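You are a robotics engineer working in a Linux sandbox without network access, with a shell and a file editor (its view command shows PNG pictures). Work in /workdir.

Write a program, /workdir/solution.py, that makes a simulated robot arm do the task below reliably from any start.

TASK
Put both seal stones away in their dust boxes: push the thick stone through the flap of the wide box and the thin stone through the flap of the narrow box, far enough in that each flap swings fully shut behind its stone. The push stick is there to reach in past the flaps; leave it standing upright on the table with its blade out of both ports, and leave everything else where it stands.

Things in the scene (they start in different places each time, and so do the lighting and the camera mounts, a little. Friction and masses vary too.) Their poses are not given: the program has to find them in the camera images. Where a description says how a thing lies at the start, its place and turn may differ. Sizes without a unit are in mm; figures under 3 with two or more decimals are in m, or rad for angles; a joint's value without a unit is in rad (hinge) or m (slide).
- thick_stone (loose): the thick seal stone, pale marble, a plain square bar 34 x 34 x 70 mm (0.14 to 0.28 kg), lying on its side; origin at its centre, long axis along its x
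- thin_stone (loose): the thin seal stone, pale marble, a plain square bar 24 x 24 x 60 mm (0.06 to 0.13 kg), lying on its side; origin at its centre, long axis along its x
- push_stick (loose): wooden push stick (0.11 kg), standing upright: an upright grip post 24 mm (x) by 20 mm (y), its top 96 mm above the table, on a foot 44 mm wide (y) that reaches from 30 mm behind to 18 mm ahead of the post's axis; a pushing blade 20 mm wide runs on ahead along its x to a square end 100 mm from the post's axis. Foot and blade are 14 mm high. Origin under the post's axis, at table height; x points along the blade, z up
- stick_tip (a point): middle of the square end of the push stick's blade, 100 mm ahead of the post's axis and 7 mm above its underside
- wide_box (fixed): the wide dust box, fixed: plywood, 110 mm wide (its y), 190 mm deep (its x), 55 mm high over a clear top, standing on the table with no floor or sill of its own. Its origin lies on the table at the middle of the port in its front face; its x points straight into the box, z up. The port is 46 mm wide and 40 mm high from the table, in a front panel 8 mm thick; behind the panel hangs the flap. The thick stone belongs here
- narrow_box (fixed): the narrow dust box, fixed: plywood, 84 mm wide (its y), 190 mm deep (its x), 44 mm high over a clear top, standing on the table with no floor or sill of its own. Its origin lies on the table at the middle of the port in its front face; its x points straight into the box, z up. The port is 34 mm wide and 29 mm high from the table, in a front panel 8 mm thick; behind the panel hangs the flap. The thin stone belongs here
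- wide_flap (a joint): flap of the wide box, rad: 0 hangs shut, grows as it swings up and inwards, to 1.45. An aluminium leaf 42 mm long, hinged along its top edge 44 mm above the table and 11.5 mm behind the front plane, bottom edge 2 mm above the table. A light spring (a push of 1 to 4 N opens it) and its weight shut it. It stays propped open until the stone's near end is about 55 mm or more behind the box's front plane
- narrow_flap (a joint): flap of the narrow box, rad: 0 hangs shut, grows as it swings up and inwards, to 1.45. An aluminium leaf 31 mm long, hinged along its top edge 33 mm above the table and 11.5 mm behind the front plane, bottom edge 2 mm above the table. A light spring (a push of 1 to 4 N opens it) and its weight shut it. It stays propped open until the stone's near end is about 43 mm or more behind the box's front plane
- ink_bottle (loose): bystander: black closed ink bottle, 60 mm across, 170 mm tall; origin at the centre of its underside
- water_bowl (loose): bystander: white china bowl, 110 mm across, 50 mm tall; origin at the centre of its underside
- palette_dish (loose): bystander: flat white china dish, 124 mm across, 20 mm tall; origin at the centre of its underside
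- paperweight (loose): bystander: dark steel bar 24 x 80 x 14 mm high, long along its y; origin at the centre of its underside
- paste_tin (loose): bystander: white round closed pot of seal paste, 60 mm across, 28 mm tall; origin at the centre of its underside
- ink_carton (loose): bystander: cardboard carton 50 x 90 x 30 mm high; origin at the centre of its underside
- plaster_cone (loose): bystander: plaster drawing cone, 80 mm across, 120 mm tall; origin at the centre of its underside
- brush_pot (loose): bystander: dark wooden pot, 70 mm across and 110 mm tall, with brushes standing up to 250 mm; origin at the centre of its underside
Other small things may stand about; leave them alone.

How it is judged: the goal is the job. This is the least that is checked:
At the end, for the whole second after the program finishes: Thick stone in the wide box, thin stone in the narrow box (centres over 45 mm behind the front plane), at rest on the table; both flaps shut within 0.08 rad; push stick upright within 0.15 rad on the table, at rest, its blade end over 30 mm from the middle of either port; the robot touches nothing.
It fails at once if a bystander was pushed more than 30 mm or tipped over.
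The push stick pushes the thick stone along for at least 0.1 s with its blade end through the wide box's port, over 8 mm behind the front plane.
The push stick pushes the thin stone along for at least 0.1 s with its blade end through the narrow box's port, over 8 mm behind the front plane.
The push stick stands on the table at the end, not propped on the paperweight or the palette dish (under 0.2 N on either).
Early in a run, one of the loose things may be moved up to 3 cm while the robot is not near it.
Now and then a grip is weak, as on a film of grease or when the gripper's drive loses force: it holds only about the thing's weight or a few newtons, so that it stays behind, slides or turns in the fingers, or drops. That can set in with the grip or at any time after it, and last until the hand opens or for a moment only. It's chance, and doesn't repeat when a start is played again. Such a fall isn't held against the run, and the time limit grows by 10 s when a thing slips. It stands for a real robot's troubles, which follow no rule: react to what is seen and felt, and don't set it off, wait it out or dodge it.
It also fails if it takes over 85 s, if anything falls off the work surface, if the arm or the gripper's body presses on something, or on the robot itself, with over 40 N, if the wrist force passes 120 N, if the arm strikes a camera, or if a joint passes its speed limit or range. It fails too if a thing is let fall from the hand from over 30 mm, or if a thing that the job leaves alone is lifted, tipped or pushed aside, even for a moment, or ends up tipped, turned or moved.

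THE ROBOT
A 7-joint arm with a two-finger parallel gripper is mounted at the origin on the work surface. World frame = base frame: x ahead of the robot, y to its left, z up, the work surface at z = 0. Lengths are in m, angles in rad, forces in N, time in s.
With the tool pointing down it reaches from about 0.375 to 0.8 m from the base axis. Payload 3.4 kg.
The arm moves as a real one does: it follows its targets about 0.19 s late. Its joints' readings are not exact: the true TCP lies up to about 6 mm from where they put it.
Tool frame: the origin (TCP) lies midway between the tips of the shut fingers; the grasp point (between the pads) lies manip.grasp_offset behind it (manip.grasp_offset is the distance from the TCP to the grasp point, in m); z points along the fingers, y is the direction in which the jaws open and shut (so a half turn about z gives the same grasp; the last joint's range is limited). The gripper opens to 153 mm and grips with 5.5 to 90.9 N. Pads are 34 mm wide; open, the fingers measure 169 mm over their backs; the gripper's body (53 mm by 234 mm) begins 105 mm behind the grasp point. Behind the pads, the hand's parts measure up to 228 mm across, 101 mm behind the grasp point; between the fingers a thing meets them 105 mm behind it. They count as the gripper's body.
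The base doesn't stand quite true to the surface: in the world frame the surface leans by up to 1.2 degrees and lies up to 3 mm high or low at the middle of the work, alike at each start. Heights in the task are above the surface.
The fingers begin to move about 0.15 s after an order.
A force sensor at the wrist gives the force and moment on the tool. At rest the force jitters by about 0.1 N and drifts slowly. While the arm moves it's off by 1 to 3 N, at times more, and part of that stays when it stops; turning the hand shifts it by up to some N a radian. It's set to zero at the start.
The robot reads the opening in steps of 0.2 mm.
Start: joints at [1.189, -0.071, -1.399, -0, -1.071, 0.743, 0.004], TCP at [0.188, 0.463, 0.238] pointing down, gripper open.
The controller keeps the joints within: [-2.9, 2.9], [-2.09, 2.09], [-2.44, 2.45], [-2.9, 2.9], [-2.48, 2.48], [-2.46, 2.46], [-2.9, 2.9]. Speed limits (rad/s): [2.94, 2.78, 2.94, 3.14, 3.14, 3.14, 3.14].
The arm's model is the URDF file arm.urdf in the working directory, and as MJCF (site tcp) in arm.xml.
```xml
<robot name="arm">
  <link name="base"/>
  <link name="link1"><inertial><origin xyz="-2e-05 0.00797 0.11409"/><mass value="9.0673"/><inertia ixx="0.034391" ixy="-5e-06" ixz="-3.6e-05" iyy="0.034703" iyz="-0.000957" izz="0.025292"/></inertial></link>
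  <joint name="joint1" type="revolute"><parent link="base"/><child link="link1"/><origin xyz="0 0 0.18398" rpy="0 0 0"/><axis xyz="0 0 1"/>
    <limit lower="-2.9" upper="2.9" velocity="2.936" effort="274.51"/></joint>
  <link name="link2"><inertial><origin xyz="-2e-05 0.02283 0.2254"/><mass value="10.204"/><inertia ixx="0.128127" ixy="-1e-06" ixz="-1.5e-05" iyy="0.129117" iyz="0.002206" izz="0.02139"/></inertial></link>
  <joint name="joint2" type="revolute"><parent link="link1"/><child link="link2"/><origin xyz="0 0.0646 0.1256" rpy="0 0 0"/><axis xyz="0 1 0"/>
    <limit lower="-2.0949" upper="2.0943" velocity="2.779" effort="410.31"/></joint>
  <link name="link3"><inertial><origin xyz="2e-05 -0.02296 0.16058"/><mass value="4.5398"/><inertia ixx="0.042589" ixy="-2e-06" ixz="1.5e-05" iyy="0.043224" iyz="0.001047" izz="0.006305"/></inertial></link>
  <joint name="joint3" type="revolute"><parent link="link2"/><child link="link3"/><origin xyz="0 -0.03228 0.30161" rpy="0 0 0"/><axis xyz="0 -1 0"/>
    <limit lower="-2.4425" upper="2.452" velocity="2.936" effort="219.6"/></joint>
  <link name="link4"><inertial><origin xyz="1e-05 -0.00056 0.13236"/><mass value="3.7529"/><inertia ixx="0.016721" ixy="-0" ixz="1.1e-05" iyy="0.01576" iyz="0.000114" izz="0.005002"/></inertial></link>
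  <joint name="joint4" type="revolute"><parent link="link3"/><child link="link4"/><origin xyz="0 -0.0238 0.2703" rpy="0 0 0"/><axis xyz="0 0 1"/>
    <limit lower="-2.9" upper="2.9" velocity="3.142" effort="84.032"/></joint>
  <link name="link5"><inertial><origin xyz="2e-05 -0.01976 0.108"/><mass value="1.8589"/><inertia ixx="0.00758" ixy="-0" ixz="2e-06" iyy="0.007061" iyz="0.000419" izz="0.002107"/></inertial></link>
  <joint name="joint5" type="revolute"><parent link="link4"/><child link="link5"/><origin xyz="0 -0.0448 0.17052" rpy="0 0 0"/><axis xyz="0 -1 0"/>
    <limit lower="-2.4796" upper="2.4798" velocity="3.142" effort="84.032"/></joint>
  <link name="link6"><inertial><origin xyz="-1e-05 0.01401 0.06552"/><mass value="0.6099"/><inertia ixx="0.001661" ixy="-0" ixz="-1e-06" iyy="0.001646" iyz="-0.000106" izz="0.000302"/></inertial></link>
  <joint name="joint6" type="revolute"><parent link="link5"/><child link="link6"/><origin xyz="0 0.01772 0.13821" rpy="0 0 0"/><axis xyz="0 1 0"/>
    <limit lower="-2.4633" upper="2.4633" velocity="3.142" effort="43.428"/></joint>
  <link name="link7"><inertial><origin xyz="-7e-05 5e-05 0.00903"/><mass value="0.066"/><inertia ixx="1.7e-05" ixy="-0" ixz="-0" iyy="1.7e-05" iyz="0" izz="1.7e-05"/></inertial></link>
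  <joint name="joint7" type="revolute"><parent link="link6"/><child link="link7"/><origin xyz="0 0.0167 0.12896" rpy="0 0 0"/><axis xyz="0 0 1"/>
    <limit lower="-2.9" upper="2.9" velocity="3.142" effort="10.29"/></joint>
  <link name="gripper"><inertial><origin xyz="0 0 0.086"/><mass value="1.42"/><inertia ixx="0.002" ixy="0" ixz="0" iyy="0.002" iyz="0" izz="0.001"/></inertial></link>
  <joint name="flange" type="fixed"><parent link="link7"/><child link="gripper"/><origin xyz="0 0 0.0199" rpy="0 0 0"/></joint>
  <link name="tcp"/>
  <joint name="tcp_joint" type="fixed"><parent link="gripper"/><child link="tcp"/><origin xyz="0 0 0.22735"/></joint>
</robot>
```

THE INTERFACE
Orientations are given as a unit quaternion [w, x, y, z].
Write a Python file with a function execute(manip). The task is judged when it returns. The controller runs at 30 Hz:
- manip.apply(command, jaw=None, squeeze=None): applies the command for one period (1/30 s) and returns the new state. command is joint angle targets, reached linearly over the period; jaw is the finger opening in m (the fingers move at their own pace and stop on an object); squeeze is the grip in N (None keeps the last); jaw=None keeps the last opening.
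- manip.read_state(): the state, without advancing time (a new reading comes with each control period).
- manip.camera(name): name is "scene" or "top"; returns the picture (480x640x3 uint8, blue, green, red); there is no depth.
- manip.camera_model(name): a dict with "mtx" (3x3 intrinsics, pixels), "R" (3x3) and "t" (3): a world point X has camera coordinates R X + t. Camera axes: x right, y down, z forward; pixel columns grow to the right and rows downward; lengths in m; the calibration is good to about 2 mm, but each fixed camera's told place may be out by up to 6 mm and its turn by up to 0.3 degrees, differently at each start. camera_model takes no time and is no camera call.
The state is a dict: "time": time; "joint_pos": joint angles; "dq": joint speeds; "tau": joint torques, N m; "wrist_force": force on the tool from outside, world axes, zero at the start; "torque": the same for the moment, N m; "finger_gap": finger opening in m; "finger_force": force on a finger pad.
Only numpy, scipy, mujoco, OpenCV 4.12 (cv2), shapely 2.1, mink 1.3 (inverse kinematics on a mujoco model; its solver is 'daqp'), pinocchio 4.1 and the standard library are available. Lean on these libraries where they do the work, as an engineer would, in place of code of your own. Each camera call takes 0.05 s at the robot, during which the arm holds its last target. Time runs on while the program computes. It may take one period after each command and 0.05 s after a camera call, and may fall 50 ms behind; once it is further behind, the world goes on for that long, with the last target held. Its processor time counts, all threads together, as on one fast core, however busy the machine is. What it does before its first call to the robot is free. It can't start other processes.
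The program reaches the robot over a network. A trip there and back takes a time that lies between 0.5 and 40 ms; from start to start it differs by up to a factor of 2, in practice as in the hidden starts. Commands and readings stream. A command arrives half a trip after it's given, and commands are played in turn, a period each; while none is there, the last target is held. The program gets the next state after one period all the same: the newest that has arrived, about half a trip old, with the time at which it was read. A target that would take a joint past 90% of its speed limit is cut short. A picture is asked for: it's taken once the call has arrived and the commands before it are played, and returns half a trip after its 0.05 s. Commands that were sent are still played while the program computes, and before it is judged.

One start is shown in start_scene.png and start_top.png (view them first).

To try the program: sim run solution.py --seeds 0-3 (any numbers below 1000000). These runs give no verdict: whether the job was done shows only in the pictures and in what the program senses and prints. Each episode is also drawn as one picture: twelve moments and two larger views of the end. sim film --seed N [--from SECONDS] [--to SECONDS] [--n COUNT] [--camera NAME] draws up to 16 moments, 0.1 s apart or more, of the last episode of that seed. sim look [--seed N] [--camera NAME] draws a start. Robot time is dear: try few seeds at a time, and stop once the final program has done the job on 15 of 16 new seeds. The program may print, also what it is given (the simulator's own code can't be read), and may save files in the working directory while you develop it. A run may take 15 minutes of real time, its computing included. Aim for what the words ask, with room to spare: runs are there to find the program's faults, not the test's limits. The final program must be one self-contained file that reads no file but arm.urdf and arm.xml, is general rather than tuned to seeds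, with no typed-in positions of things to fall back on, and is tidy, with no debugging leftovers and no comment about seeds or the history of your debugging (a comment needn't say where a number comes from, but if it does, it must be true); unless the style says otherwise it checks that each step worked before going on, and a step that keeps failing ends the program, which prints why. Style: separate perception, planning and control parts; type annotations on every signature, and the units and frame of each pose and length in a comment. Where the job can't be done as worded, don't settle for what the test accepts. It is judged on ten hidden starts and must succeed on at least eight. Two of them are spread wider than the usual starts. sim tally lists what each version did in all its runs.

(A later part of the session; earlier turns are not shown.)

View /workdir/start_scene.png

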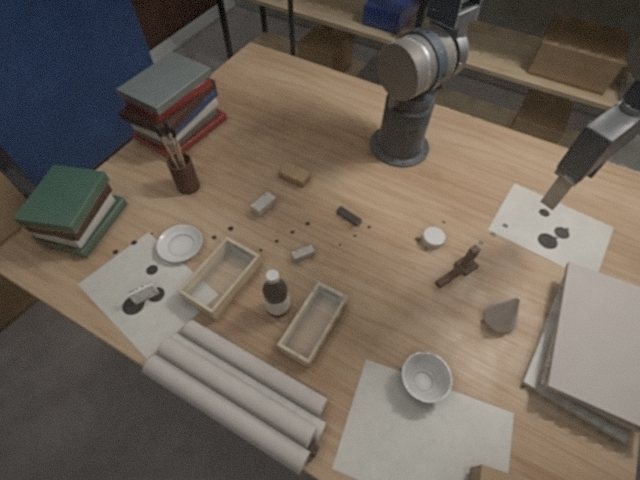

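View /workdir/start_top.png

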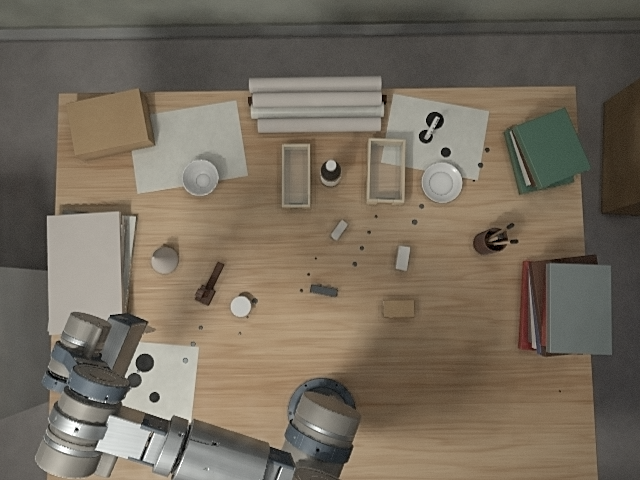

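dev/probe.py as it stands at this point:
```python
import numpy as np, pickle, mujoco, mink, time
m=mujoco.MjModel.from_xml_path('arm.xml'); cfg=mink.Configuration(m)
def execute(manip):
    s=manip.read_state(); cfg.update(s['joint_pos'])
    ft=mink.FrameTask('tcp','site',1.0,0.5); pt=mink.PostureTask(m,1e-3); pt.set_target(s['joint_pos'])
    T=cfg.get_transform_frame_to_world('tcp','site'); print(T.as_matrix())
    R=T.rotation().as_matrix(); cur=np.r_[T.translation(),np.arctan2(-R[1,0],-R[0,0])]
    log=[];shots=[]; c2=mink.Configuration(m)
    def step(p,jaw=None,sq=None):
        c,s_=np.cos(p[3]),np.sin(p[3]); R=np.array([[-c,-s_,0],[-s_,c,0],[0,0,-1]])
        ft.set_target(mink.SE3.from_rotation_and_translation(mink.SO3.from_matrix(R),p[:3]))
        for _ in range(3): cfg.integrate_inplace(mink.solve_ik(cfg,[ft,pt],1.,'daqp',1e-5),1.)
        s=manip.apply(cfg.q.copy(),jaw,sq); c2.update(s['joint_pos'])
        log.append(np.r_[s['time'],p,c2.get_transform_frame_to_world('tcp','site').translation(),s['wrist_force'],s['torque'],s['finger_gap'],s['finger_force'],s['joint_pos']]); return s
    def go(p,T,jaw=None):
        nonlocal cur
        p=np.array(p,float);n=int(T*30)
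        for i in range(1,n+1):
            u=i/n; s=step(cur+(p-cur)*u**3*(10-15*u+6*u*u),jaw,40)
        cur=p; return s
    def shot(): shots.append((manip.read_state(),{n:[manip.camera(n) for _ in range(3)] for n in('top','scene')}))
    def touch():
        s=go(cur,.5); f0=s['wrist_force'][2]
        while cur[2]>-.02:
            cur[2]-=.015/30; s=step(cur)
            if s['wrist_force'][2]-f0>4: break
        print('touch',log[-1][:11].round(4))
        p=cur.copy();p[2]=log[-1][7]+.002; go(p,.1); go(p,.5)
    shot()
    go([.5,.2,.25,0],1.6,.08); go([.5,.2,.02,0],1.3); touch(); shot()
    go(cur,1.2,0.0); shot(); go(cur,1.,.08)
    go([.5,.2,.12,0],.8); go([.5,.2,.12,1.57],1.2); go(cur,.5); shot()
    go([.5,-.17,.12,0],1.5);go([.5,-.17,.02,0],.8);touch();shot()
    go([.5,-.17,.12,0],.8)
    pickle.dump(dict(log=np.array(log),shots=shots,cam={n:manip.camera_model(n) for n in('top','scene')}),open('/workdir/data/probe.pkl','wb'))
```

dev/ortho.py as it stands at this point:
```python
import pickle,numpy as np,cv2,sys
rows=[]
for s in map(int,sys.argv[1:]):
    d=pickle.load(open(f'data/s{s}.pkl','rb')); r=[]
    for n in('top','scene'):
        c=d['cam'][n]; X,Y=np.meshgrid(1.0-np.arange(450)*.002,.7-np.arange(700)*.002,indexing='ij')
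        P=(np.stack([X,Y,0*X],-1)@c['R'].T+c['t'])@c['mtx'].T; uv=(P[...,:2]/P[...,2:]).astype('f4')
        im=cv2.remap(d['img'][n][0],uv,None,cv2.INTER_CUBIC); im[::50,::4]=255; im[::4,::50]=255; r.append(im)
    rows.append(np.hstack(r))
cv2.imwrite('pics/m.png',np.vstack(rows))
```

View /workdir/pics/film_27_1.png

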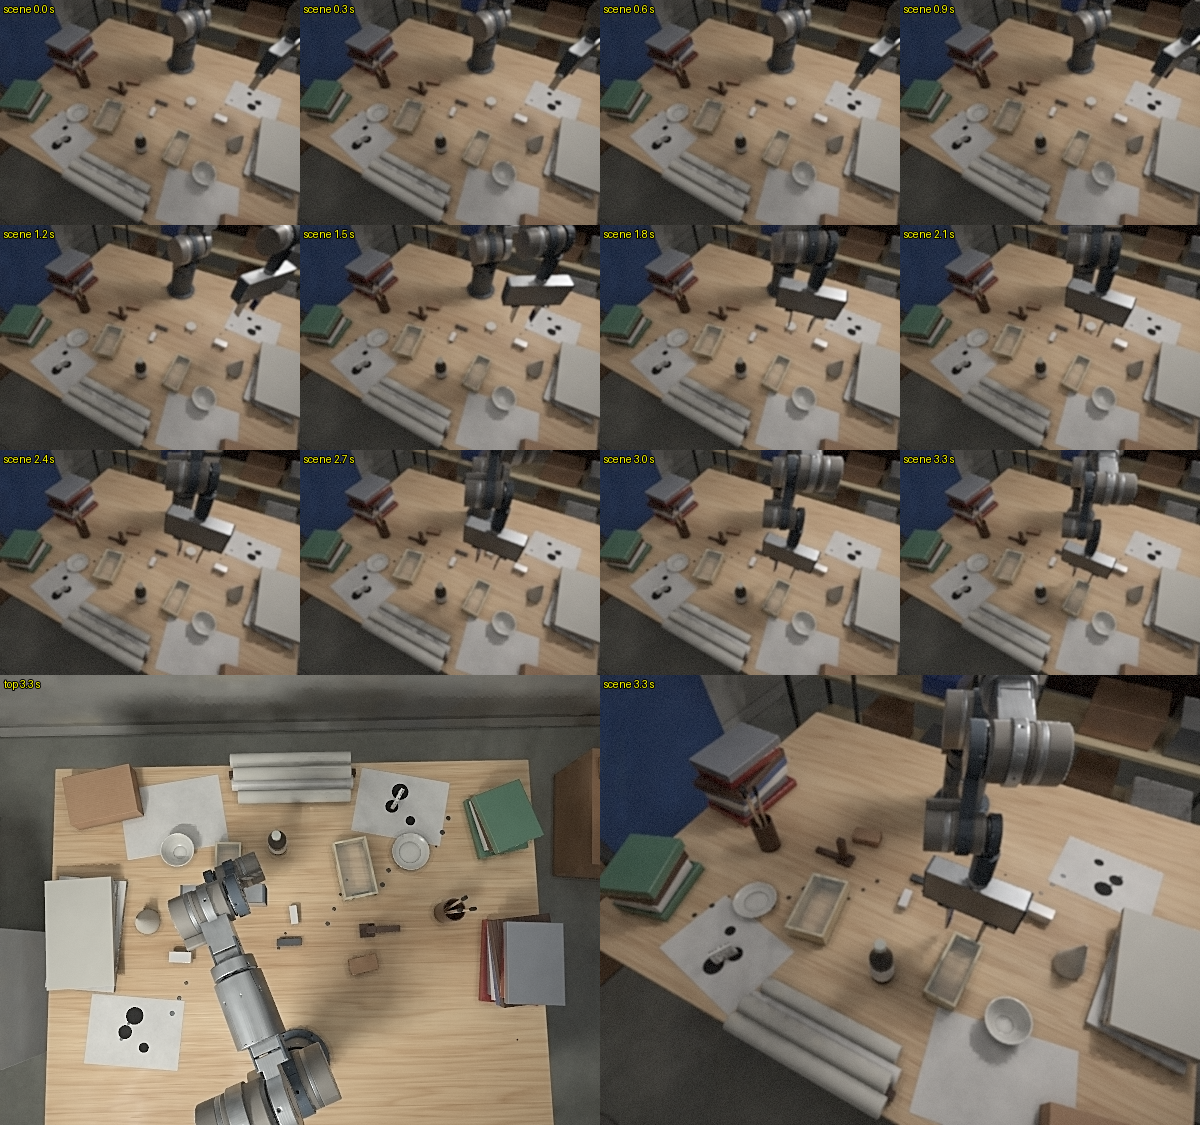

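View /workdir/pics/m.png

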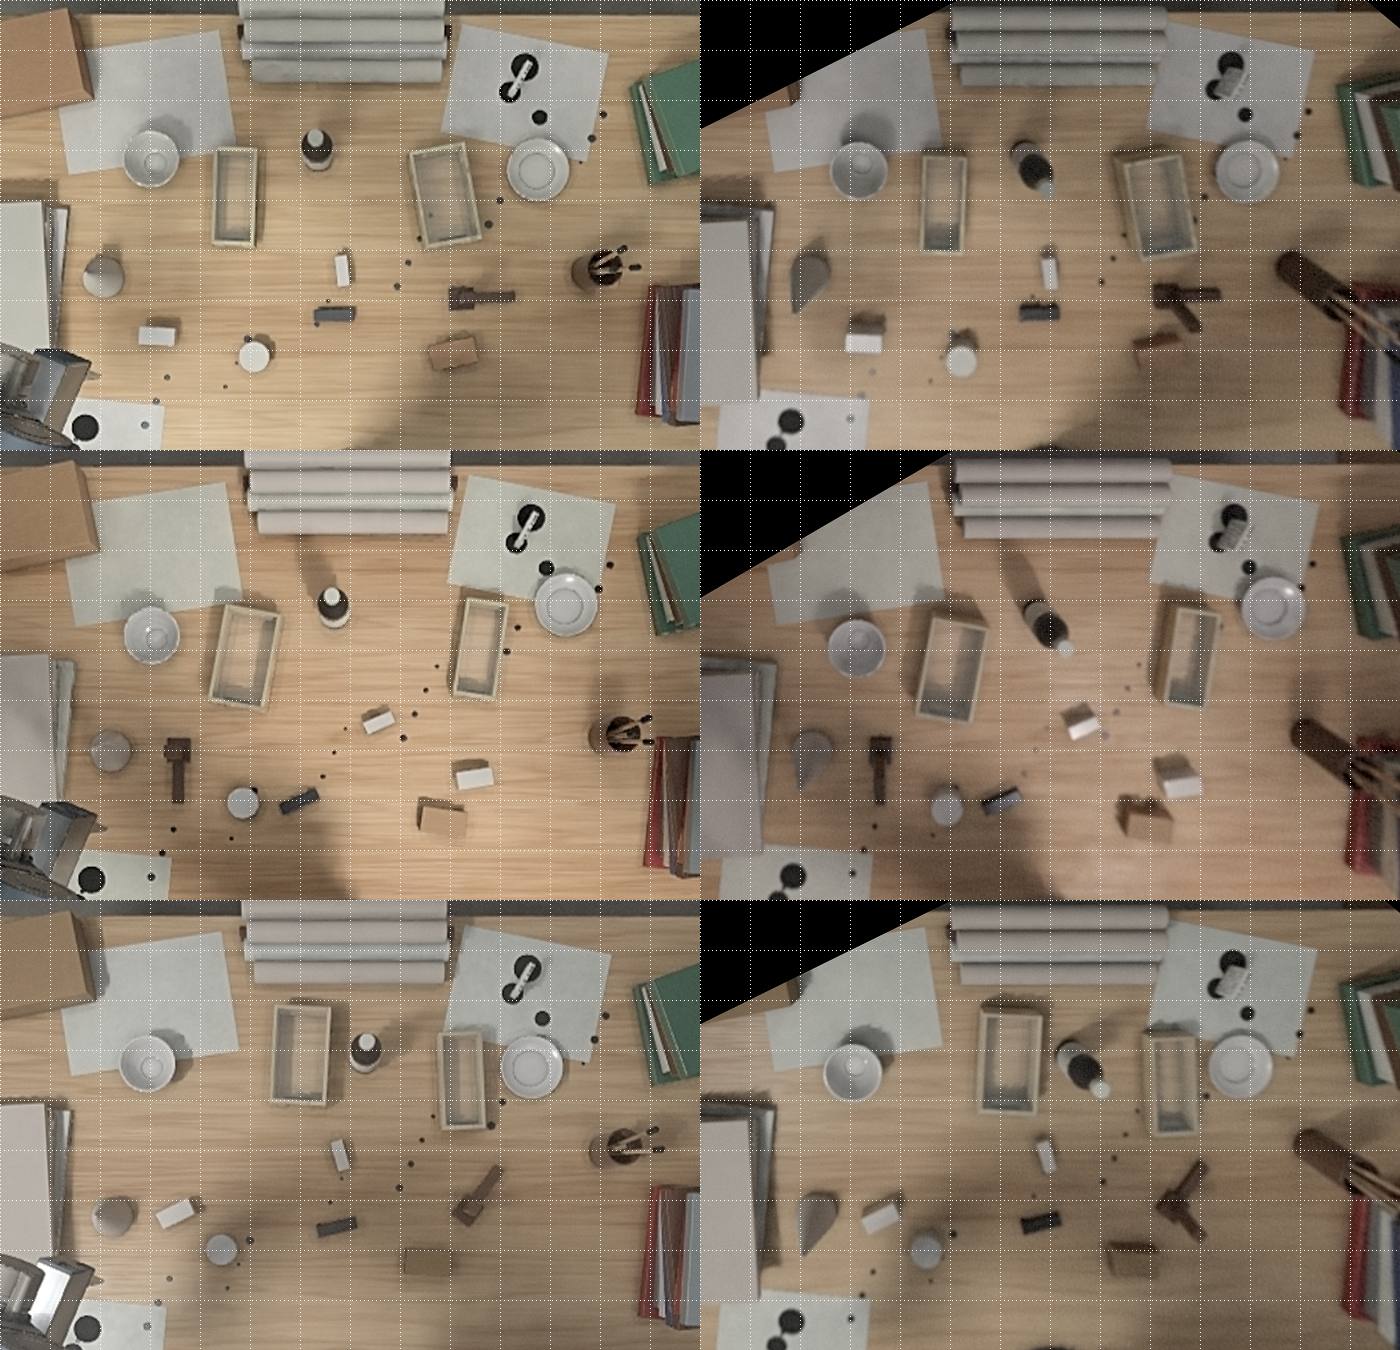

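```bash
cd /workdir; sed -i 's/\[\.5,\.2,/[.43,.22,/g; s/\[\.5,-\.17,/[.44,-.1,/g; s/,\.12,/,.13,/g' dev/probe.py; sim run dev/probe.py --seeds 1
cat > dev/pv.py <<'E'
import pickle,numpy as np,cv2
np.set_printoptions(suppress=True,precision=4,linewidth=200)
d=pickle.load(open('data/probe.pkl','rb'));L=d['log']
for r in L[:95:4]: print(r[:16])
for r in L[95:240:2]: print(r[[0,1,2,3,5,6,7,8,9,10,14,15]])
for r in L[240::8]: print(r[:16])
ims=[]
for s,im in d['shots'][1:]:
    print(s['joint_pos'])
    ims.append(np.hstack([cv2.resize(np.mean(im['scene'],0)[20:300,200:520],None,fx=2,fy=2,interpolation=2),cv2.resize(np.mean(im['top'],0)[120:400,160:420],None,fx=2,fy=2,interpolation=2)]))
cv2.imwrite('pics/m.png',np.clip(np.vstack([np.hstack(ims[:2]),np.hstack(ims[2:])])*1.3,0,255).astype('u1'))
E
python dev/pv.py
```

View /workdir/pics/m.png

```text
seed 1: ran (19.56 s)
  peaks (forces smoothed over 0.04 s; joint_speed as a share of its limit): {'wrist_N': 30.64, 'joint_speed': 0.72}
  printed:
    [[-3.76284289e-01 -9.26504054e-01 -6.10601033e-04  1.87958995e-01]
     [-9.26503073e-01  3.76284780e-01 -1.34944894e-03  4.62827355e-01]
     [ 1.48002979e-03  5.79472991e-05 -9.99998903e-01  2.37820328e-01]
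     [ 0.00000000e+00  0.00000000e+00  0.00000000e+00  1.00000000e+00]]
    touch [ 5.40000e+00  4.30000e-01  2.20000e-01 -3.50000e-03  0.00000e+00
      4.30000e-01  2.20000e-01 -3.00000e-04 -8.58790e+00 -3.15410e+00
      2.29067e+01]
    touch [ 1.63917e+01  4.40000e-01 -1.00000e-01 -3.50000e-03  0.00000e+00
      4.40000e-01 -1.00000e-01 -3.00000e-04 -8.27770e+00 -5.01800e-01
      2.33571e+01]
seed 1 drawn, picture: /workdir/pics/film_28_1.png
1 run
[ 0.4667  0.188   0.4628  0.2378  1.1849  0.188   0.4628  0.2378  0.0028  0.1763  0.1337 -0.0032 -0.0046 -0.0023  0.153   0.    ]
[ 0.6     0.1903  0.4605  0.2379  1.1736  0.1879  0.4627  0.2378  0.063  -0.0326  0.1033  0.0067 -0.0137  0.0014  0.153   0.    ]
[ 0.7333  0.1998  0.451   0.2384  1.1272  0.189   0.4617  0.2376 -0.6902  0.6834 -0.609   0.0468  0.039  -0.0008  0.1341  0.    ]
[ 0.8667  0.2186  0.4321  0.2394  1.0349  0.1952  0.4553  0.238  -0.9719  0.8774 -0.3492  0.0671  0.0682 -0.0017  0.1051  0.    ]
[ 1.      0.2465  0.4041  0.2408  0.8986  0.21    0.4409  0.2388 -1.1067  0.2823  0.7432  0.0638  0.0729  0.0002  0.0825  0.    ]
[ 1.1333  0.2809  0.3696  0.2425  0.7299  0.2334  0.4178  0.2401 -2.2063  0.514  -0.3777  0.0511  0.0694 -0.0018  0.0802  0.    ]
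[ 1.2667  0.3184  0.3319  0.2444  0.5463  0.2643  0.3872  0.2417 -1.5556  0.3236  0.3907  0.0388  0.0479 -0.001   0.08    0.    ]
[ 1.4     0.3549  0.2953  0.2462  0.3677  0.3     0.3519  0.2436 -1.5306 -0.2556 -0.4056  0.0063  0.0157 -0.0019  0.08    0.    ]
[ 1.5333  0.3864  0.2637  0.2478  0.2133  0.3368  0.3155  0.2453 -2.8093 -0.0236  0.2687  0.0043 -0.0416  0.0013  0.08    0.    ]
[ 1.6667  0.41    0.2401  0.249   0.0981  0.3697  0.2808  0.2469 -4.1473 -0.155  -0.1397 -0.0533 -0.0287  0.0037  0.08    0.    ]
[ 1.8     0.424   0.226   0.2497  0.0292  0.397   0.253   0.2484 -4.035  -0.4967  0.9498 -0.0687 -0.0582  0.0091  0.08    0.    ]
[ 1.9333  0.4295  0.2205  0.25    0.0026  0.4158  0.2335  0.2493 -2.9119 -0.6861 -0.3277 -0.0788 -0.0541  0.0087  0.08    0.    ]
[ 2.0667  0.43    0.22    0.25    0.      0.4255  0.2236  0.2497 -4.3504 -0.7476 -0.1959 -0.0717 -0.0343  0.0259  0.08    0.    ]
[ 2.2     0.43    0.22    0.246   0.      0.4284  0.2212  0.2498 -4.4902 -0.3127 -0.3048 -0.0213  0.0061  0.026   0.08    0.    ]
[ 2.3333  0.43    0.22    0.2306  0.      0.4293  0.2212  0.2485 -4.9595 -0.2274  0.8494 -0.0073  0.0325  0.0225  0.08    0.    ]
[ 2.4667  0.43    0.22    0.2017  0.      0.4307  0.2215  0.2384 -4.6295 -0.4853  1.064   0.0041  0.0113  0.0258  0.08    0.    ]
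[ 2.6     0.43    0.22    0.1623  0.      0.4306  0.2211  0.2153 -4.9953  0.2252  0.9434 -0.0067  0.029   0.0198  0.08    0.    ]
[ 2.7333  0.43    0.22    0.1185  0.      0.4305  0.2209  0.1819 -5.0008 -0.4659  1.1873 -0.0029  0.0187  0.0235  0.08    0.    ]
[ 2.8667  0.43    0.22    0.0773  0.      0.4301  0.2207  0.1409 -4.5117  0.5997  0.0948  0.004   0.0188  0.0223  0.08    0.    ]
[ 3.      0.43    0.22    0.0454  0.      0.4289  0.2201  0.0983 -5.4632 -0.407  -0.5149 -0.0033  0.0133  0.0288  0.08    0.    ]
[ 3.1333  0.43    0.22    0.0266  0.      0.4275  0.2194  0.0616 -5.2962 -0.1139 -0.2606  0.0065  0.015   0.0243  0.08    0.    ]
[ 3.2667  0.43    0.22    0.0203  0.      0.4271  0.2191  0.0364 -4.7611 -0.0456 -1.522   0.0007  0.0304  0.023   0.08    0.    ]
[ 3.4     0.43    0.22    0.02    0.      0.4289  0.2197  0.0251 -4.6363 -0.2965 -0.3578  0.005   0.0204  0.0221  0.08    0.    ]
[ 3.5333  0.43    0.22    0.02    0.      0.4308  0.2205  0.0226 -4.7989  0.0927 -0.1417  0.0037  0.0139  0.0279  0.08    0.    ]
[ 3.6333  0.43    0.22    0.02    0.4313  0.2208  0.0222 -4.2426  0.0968 -0.1202  0.08    0.    ]
[ 3.7     0.43    0.22    0.02    0.4312  0.2207  0.0218 -4.5054 -0.1086 -0.2791  0.08    0.    ]
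[ 3.7667  0.43    0.22    0.02    0.4309  0.2205  0.0213 -4.648   0.2447 -0.4971  0.08    0.    ]
[ 3.8333  0.43    0.22    0.02    0.4306  0.2204  0.0209 -4.678   0.1362 -0.4442  0.08    0.    ]
[ 3.9     0.43    0.22    0.019   0.4303  0.2202  0.0205 -4.9208  0.1576 -0.1244  0.08    0.    ]
[ 3.9667  0.43    0.22    0.018   0.4303  0.2202  0.0203 -4.4906  0.0603 -0.1     0.08    0.    ]
[ 4.0333  0.43    0.22    0.017   0.4304  0.2202  0.0199 -4.696  -0.0456 -0.0323  0.08    0.    ]
[ 4.1     0.43    0.22    0.016   0.4303  0.2202  0.0191 -4.8606  0.1436 -0.3423  0.08    0.    ]
[ 4.1667  0.43    0.22    0.015   0.4302  0.2202  0.0181 -4.8803  0.0522 -0.2301  0.08    0.    ]
[ 4.2333  0.43    0.22    0.014   0.43    0.2201  0.017  -4.5739 -0.4242 -0.0802  0.08    0.    ]
[ 4.3     0.43    0.22    0.013   0.4299  0.22    0.0159 -4.8167  0.0474 -0.0684  0.08    0.    ]
[ 4.3667  0.43    0.22    0.012   0.4299  0.22    0.0149 -4.7404 -0.1811  0.24    0.08    0.    ]
[ 4.4333  0.43    0.22    0.011   0.4299  0.22    0.014  -4.7854 -0.1752 -0.0323  0.08    0.    ]
[ 4.5     0.43    0.22    0.01    0.4299  0.22    0.013  -4.6293 -0.0392  0.3412  0.08    0.    ]
[ 4.5667  0.43    0.22    0.009   0.43    0.22    0.012  -4.5964 -0.0457 -0.1507  0.08    0.    ]
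[ 4.6333  0.43    0.22    0.008   0.43    0.22    0.011  -4.3719 -0.0192 -0.059   0.08    0.    ]
[ 4.7     0.43    0.22    0.007   0.43    0.22    0.01   -4.8636 -0.3928 -0.1455  0.08    0.    ]
[ 4.7667  0.43    0.22    0.006   0.43    0.22    0.009  -4.6536  0.1968  0.0174  0.08    0.    ]
[ 4.8333  0.43    0.22    0.005   0.43    0.22    0.008  -4.6566 -0.0424  0.2583  0.08    0.    ]
[ 4.9     0.43    0.22    0.004   0.43    0.22    0.007  -4.764  -0.1548  0.3924  0.08    0.    ]
[ 4.9667  0.43    0.22    0.003   0.43    0.22    0.006  -4.7989 -0.4716 -0.0019  0.08    0.    ]
[ 5.0333  0.43    0.22    0.002   0.43    0.22    0.005  -4.6868 -0.2624  0.176   0.08    0.    ]
[ 5.1     0.43    0.22    0.001   0.43    0.22    0.004  -4.652   0.1766 -0.1685  0.08    0.    ]
[ 5.1667  0.43    0.22   -0.      0.43    0.22    0.003  -4.7357 -0.0247  0.1738  0.08    0.    ]
[ 5.2333  0.43    0.22   -0.001   0.43    0.22    0.002  -4.5861  0.3837  0.2685  0.08    0.    ]
[ 5.3     0.43    0.22   -0.002   0.43    0.22    0.001  -4.6577 -0.1869  0.1652  0.08    0.    ]
[ 5.3667  0.43    0.22   -0.003   0.43    0.22    0.     -4.6545 -0.0177  0.3711  0.08    0.    ]
[  5.4333   0.43     0.22    -0.0024   0.4301   0.22    -0.0003 -10.8962  -4.2953  30.5132   0.08    15.236 ]
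[  5.5      0.43     0.22     0.0017   0.4301   0.22    -0.0003 -12.0955  -4.4566  30.8191   0.08    15.3753]
[  5.5667   0.43     0.22     0.0017   0.4301   0.22    -0.0003 -10.5986  -3.034   21.4737   0.08    10.5522]
[ 5.6333  0.43    0.22    0.0017  0.4301  0.22   -0.0001 -7.4092 -1.2573  5.6133  0.08    2.7173]
[ 5.7     0.43    0.22    0.0017  0.4302  0.2201  0.0001 -4.6895 -0.1591  0.2701  0.08    0.    ]
[ 5.7667  0.43    0.22    0.0017  0.4302  0.2201  0.0002 -4.988  -0.0191  0.1331  0.08    0.    ]
[ 5.8333  0.43    0.22    0.0017  0.43    0.22    0.0004 -4.7391 -0.2252  0.2523  0.08    0.    ]
[ 5.9     0.43    0.22    0.0017  0.4299  0.2199  0.0007 -4.8833 -0.0861  0.2346  0.08    0.    ]
[ 5.9667  0.43    0.22    0.0017  0.4299  0.2199  0.001  -5.174   0.0039  0.1761  0.08    0.    ]
[ 6.475   0.43    0.22    0.0017  0.43    0.22    0.0017 -4.7274 -0.0224  0.2058  0.08    0.    ]
[ 6.5417  0.43    0.22    0.0017  0.43    0.22    0.0017 -5.1131 -0.089   0.0692  0.08    0.    ]
[ 6.6083  0.43    0.22    0.0017  0.43    0.22    0.0017 -4.8932 -0.0401  0.0895  0.08    0.    ]
[ 6.675   0.43    0.22    0.0017  0.43    0.22    0.0017 -4.8378 -0.1915 -0.0476  0.0739  0.    ]
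[ 6.7417  0.43    0.22    0.0017  0.43    0.22    0.0017 -4.9236 -0.1053  0.1493  0.0612  0.    ]
[ 6.8083  0.43    0.22    0.0017  0.43    0.22    0.0017 -4.7941  0.0799  0.0021  0.0469  0.    ]
[ 6.875   0.43    0.22    0.0017  0.43    0.22    0.0017 -4.995   0.0455  0.1211  0.0323  0.    ]
[ 6.9417  0.43    0.22    0.0017  0.43    0.22    0.0017 -4.7545  0.0312  0.0367  0.0175  0.    ]
[ 7.0083  0.43    0.22    0.0017  0.43    0.22    0.0017 -4.8723 -0.3249  0.131   0.0049  0.    ]
[ 7.075   0.43    0.22    0.0017  0.43    0.22    0.0018 -4.981  -0.0415  0.2743  0.0011  0.    ]
[ 7.1417  0.43    0.22    0.0017  0.43    0.22    0.0017 -4.8263 -0.1961  0.0956  0.0004  0.    ]
[ 7.2083  0.43    0.22    0.0017  0.43    0.22    0.0017 -4.9253 -0.2715  0.1628  0.0004  0.    ]
[ 7.275   0.43    0.22    0.0017  0.43    0.22    0.0018 -4.8335 -0.2194 -0.0243  0.0004  0.    ]
[ 7.3417  0.43    0.22    0.0017  0.43    0.22    0.0018 -4.8669  0.1706  0.0391  0.0004  0.    ]
[ 7.4083  0.43    0.22    0.0017  0.43    0.22    0.0018 -4.8881 -0.2129  0.1969  0.0004  0.    ]
[ 7.475   0.43    0.22    0.0017  0.43    0.22    0.0017 -4.876  -0.042   0.2423  0.0004  0.    ]
[ 7.5417  0.43    0.22    0.0017  0.43    0.22    0.0018 -4.9372 -0.1921  0.0443  0.0004  0.    ]
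[ 7.6083  0.43    0.22    0.0017  0.43    0.22    0.0017 -4.9539  0.0016  0.166   0.0004  0.    ]
[ 8.1167  0.43    0.22    0.0017  0.43    0.22    0.0018 -5.0897 -0.172   0.2944  0.0004  0.    ]
[ 8.1833  0.43    0.22    0.0017  0.43    0.22    0.0018 -4.6404 -0.07    0.085   0.0004  0.    ]
[ 8.25    0.43    0.22    0.0017  0.43    0.22    0.0017 -4.8966 -0.2607  0.0556  0.0004  0.    ]
[ 8.3167  0.43    0.22    0.0017  0.43    0.22    0.0017 -5.1146 -0.1419  0.0445  0.0067  0.    ]
[ 8.3833  0.43    0.22    0.0017  0.43    0.22    0.0017 -4.8928 -0.0551  0.1731  0.0192  0.    ]
[ 8.45    0.43    0.22    0.0017  0.43    0.22    0.0018 -4.8224  0.0155  0.0046  0.0334  0.    ]
[ 8.5167  0.43    0.22    0.0017  0.43    0.22    0.0017 -5.1108 -0.1281  0.2565  0.0483  0.    ]
[ 8.5833  0.43    0.22    0.0017  0.43    0.22    0.0018 -4.9795 -0.0624  0.0566  0.0629  0.    ]
[ 8.65    0.43    0.22    0.0017  0.43    0.22    0.0017 -4.8852 -0.0708  0.0076  0.0752  0.    ]
[ 8.7167  0.43    0.22    0.0017  0.43    0.22    0.0017 -4.9845 -0.0469  0.0412  0.0789  0.    ]
[ 8.7833  0.43    0.22    0.0017  0.43    0.22    0.0018 -5.0659 -0.0654  0.0932  0.0798  0.    ]
[ 8.85    0.43    0.22    0.0017  0.43    0.22    0.0018 -4.8261  0.027   0.0253  0.08    0.    ]
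[ 8.9167  0.43    0.22    0.0017  0.43    0.22    0.0017 -5.0344 -0.0127  0.0565  0.08    0.    ]
[ 8.9833  0.43    0.22    0.0017  0.43    0.22    0.0017 -4.9925  0.0697  0.1364  0.08    0.    ]
[ 9.05    0.43    0.22    0.0017  0.43    0.22    0.0017 -4.9302 -0.101   0.1554  0.08    0.    ]
[ 9.1167  0.43    0.22    0.0018  0.43    0.22    0.0017 -4.8766 -0.1256  0.1737  0.08    0.    ]
[ 9.1833  0.43    0.22    0.0038  0.43    0.22    0.0017 -4.7621 -0.1584  0.1616  0.08    0.    ]
[ 9.25    0.43    0.22    0.01    0.4299  0.2199  0.0019 -4.5586  0.1538 -0.0656  0.08    0.    ]
[ 9.3167  0.43    0.22    0.0213  0.4294  0.2197  0.0027 -4.8129  0.2164 -0.7899  0.08    0.    ]
[ 9.35    0.43    0.22    0.0287  0.      0.429   0.2194  0.0038 -4.8794 -0.278  -0.8709  0.0046  0.0143  0.0218  0.08    0.    ]
[ 9.6167  0.43    0.22    0.1031  0.      0.4294  0.2197  0.0484 -5.2617 -0.1447 -0.305  -0.0025  0.0293  0.0203  0.08    0.    ]
[ 9.8833  0.43    0.22    0.13    0.      0.4342  0.2221  0.1166 -4.4433 -0.2583  1.7892 -0.0049  0.0157  0.0221  0.08    0.    ]
[10.15    0.43    0.22    0.13    0.12    0.4297  0.2198  0.1282 -4.5527 -0.2999  0.3267 -0.0105  0.0406  0.0158  0.08    0.    ]
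[10.4167  0.43    0.22    0.13    0.6228  0.4286  0.2193  0.1282 -3.7952 -0.4226 -0.2744  0.0033  0.0159  0.0006  0.08    0.    ]
[10.6833  0.43    0.22    0.13    1.2405  0.4286  0.2192  0.1283 -1.8308 -1.3292  0.291   0.0048  0.0023 -0.0021  0.08    0.    ]
[10.95    0.43    0.22    0.13    1.5519  0.4286  0.2193  0.1283  0.8278  1.0584  0.6676  0.0029 -0.0062  0.0175  0.08    0.    ]
[11.2167  0.43    0.22    0.13    1.57    0.4286  0.2193  0.1283  1.2143  1.3482  0.3446  0.0127 -0.0103  0.0155  0.08    0.    ]
[11.4833  0.43    0.22    0.13    1.57    0.4295  0.2197  0.1293  1.364   1.1598  0.0963  0.0148 -0.0141  0.0187  0.08    0.    ]
[12.1917  0.4301  0.2163  0.13    1.5519  0.4299  0.2199  0.1299  1.2506  1.2976 -0.0111  0.0134 -0.004   0.0148  0.08    0.    ]
[12.4583  0.4315  0.1724  0.13    1.3365  0.4306  0.2085  0.1305  0.9792  2.4248  0.4867  0.1059 -0.0079  0.0144  0.08    0.    ]
[12.725   0.4344  0.0799  0.13    0.8828  0.4326  0.1512  0.1302 -0.3257  0.2256  0.852   0.0859 -0.003   0.0075  0.08    0.    ]
[12.9917  0.4376 -0.022   0.13    0.3829  0.4364  0.0547  0.1304 -0.7007 -1.6204  0.4978 -0.0055  0.0092 -0.0003  0.08    0.    ]
[13.2583  0.4396 -0.0865  0.13    0.0664  0.4385 -0.0395  0.1302 -2.7659 -0.7827 -0.4776 -0.0945  0.0065 -0.0012  0.08    0.    ]
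[13.525   0.44   -0.1     0.13    0.      0.4392 -0.091   0.1302 -4.3983 -1.3684 -0.7231 -0.0958  0.0159  0.0129  0.08    0.    ]
[13.7917  0.44   -0.1     0.1069  0.      0.4404 -0.0989  0.1286 -4.5369  0.0174  0.552   0.0033  0.0404  0.0213  0.08    0.    ]
[14.0583  0.44   -0.1     0.0431  0.      0.4412 -0.0997  0.0902 -4.4129 -0.4312  0.5066 -0.0059  0.0142  0.0114  0.08    0.    ]
[14.325   0.44   -0.1     0.02    0.      0.4368 -0.0991  0.0326 -5.0679  0.1102 -0.9228  0.0003  0.0227  0.0279  0.08    0.    ]
[14.5917  0.44   -0.1     0.02    0.      0.4409 -0.1003  0.0221 -4.446   0.0224 -0.1731 -0.0067  0.0044  0.0245  0.08    0.    ]
[14.8583  0.44   -0.1     0.0195  0.      0.4408 -0.1002  0.021  -4.5567 -0.0157  0.1462  0.0043  0.0213  0.0203  0.08    0.    ]
[15.125   0.44   -0.1     0.0155  0.      0.4403 -0.1001  0.0187 -4.7864 -0.3882  0.3434  0.0064  0.0167  0.0267  0.08    0.    ]
[15.3917  0.44   -0.1     0.0115  0.      0.4399 -0.1     0.0144 -4.5963 -0.3059  0.0797  0.0027  0.0202  0.0382  0.08    0.    ]
[15.6583  0.44   -0.1     0.0075  0.      0.44   -0.1     0.0105 -4.7361 -0.0979 -0.1017  0.0031  0.0167  0.0275  0.08    0.    ]
[15.925   0.44   -0.1     0.0035  0.      0.44   -0.1     0.0066 -4.8868  0.0748 -0.2114  0.0062  0.0205  0.0278  0.08    0.    ]
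[16.1917  0.44   -0.1    -0.0005  0.      0.44   -0.1     0.0025 -4.749  -0.358   0.0519  0.0024  0.0182  0.0247  0.08    0.    ]
[ 16.4583   0.44    -0.1      0.0006   0.       0.4401  -0.1     -0.0003 -11.3157  -0.3711  29.4619   1.3144   1.3135   0.3165   0.08    14.741 ]
[16.725   0.44   -0.1     0.0017  0.      0.4402 -0.1     0.0002 -4.8788 -0.1775  0.1627 -0.002   0.0162  0.0316  0.08    0.    ]
[16.9917  0.44   -0.1     0.0017  0.      0.44   -0.1     0.0012 -4.8369 -0.3162  0.059   0.0001  0.0232  0.0271  0.08    0.    ]
[17.7     0.44   -0.1     0.0287  0.      0.4388 -0.0997  0.0038 -4.4091  0.3438 -1.3586 -0.0066  0.0048  0.0247  0.08    0.    ]
[17.9667  0.44   -0.1     0.1031  0.      0.4394 -0.0998  0.0484 -4.0768  0.1791 -0.8196  0.0057  0.0218  0.026   0.08    0.    ]
[18.2333  0.44   -0.1     0.13    0.      0.4447 -0.101   0.1166 -4.6601 -0.0555  1.9855 -0.0038  0.0155  0.0197  0.08    0.    ]
[ 0.4767  0.0044 -1.8104 -0.     -0.9263  0.4004  0.4767]
[ 0.4767  0.0038 -1.8098 -0.     -0.9268  0.4011  0.4768]
[ 0.4767 -0.1035 -1.6443 -0.     -1.0394  0.5624 -1.0924]
[-0.2194 -0.0909 -1.8993  0.0001 -0.9621  0.3711 -0.2194]
```

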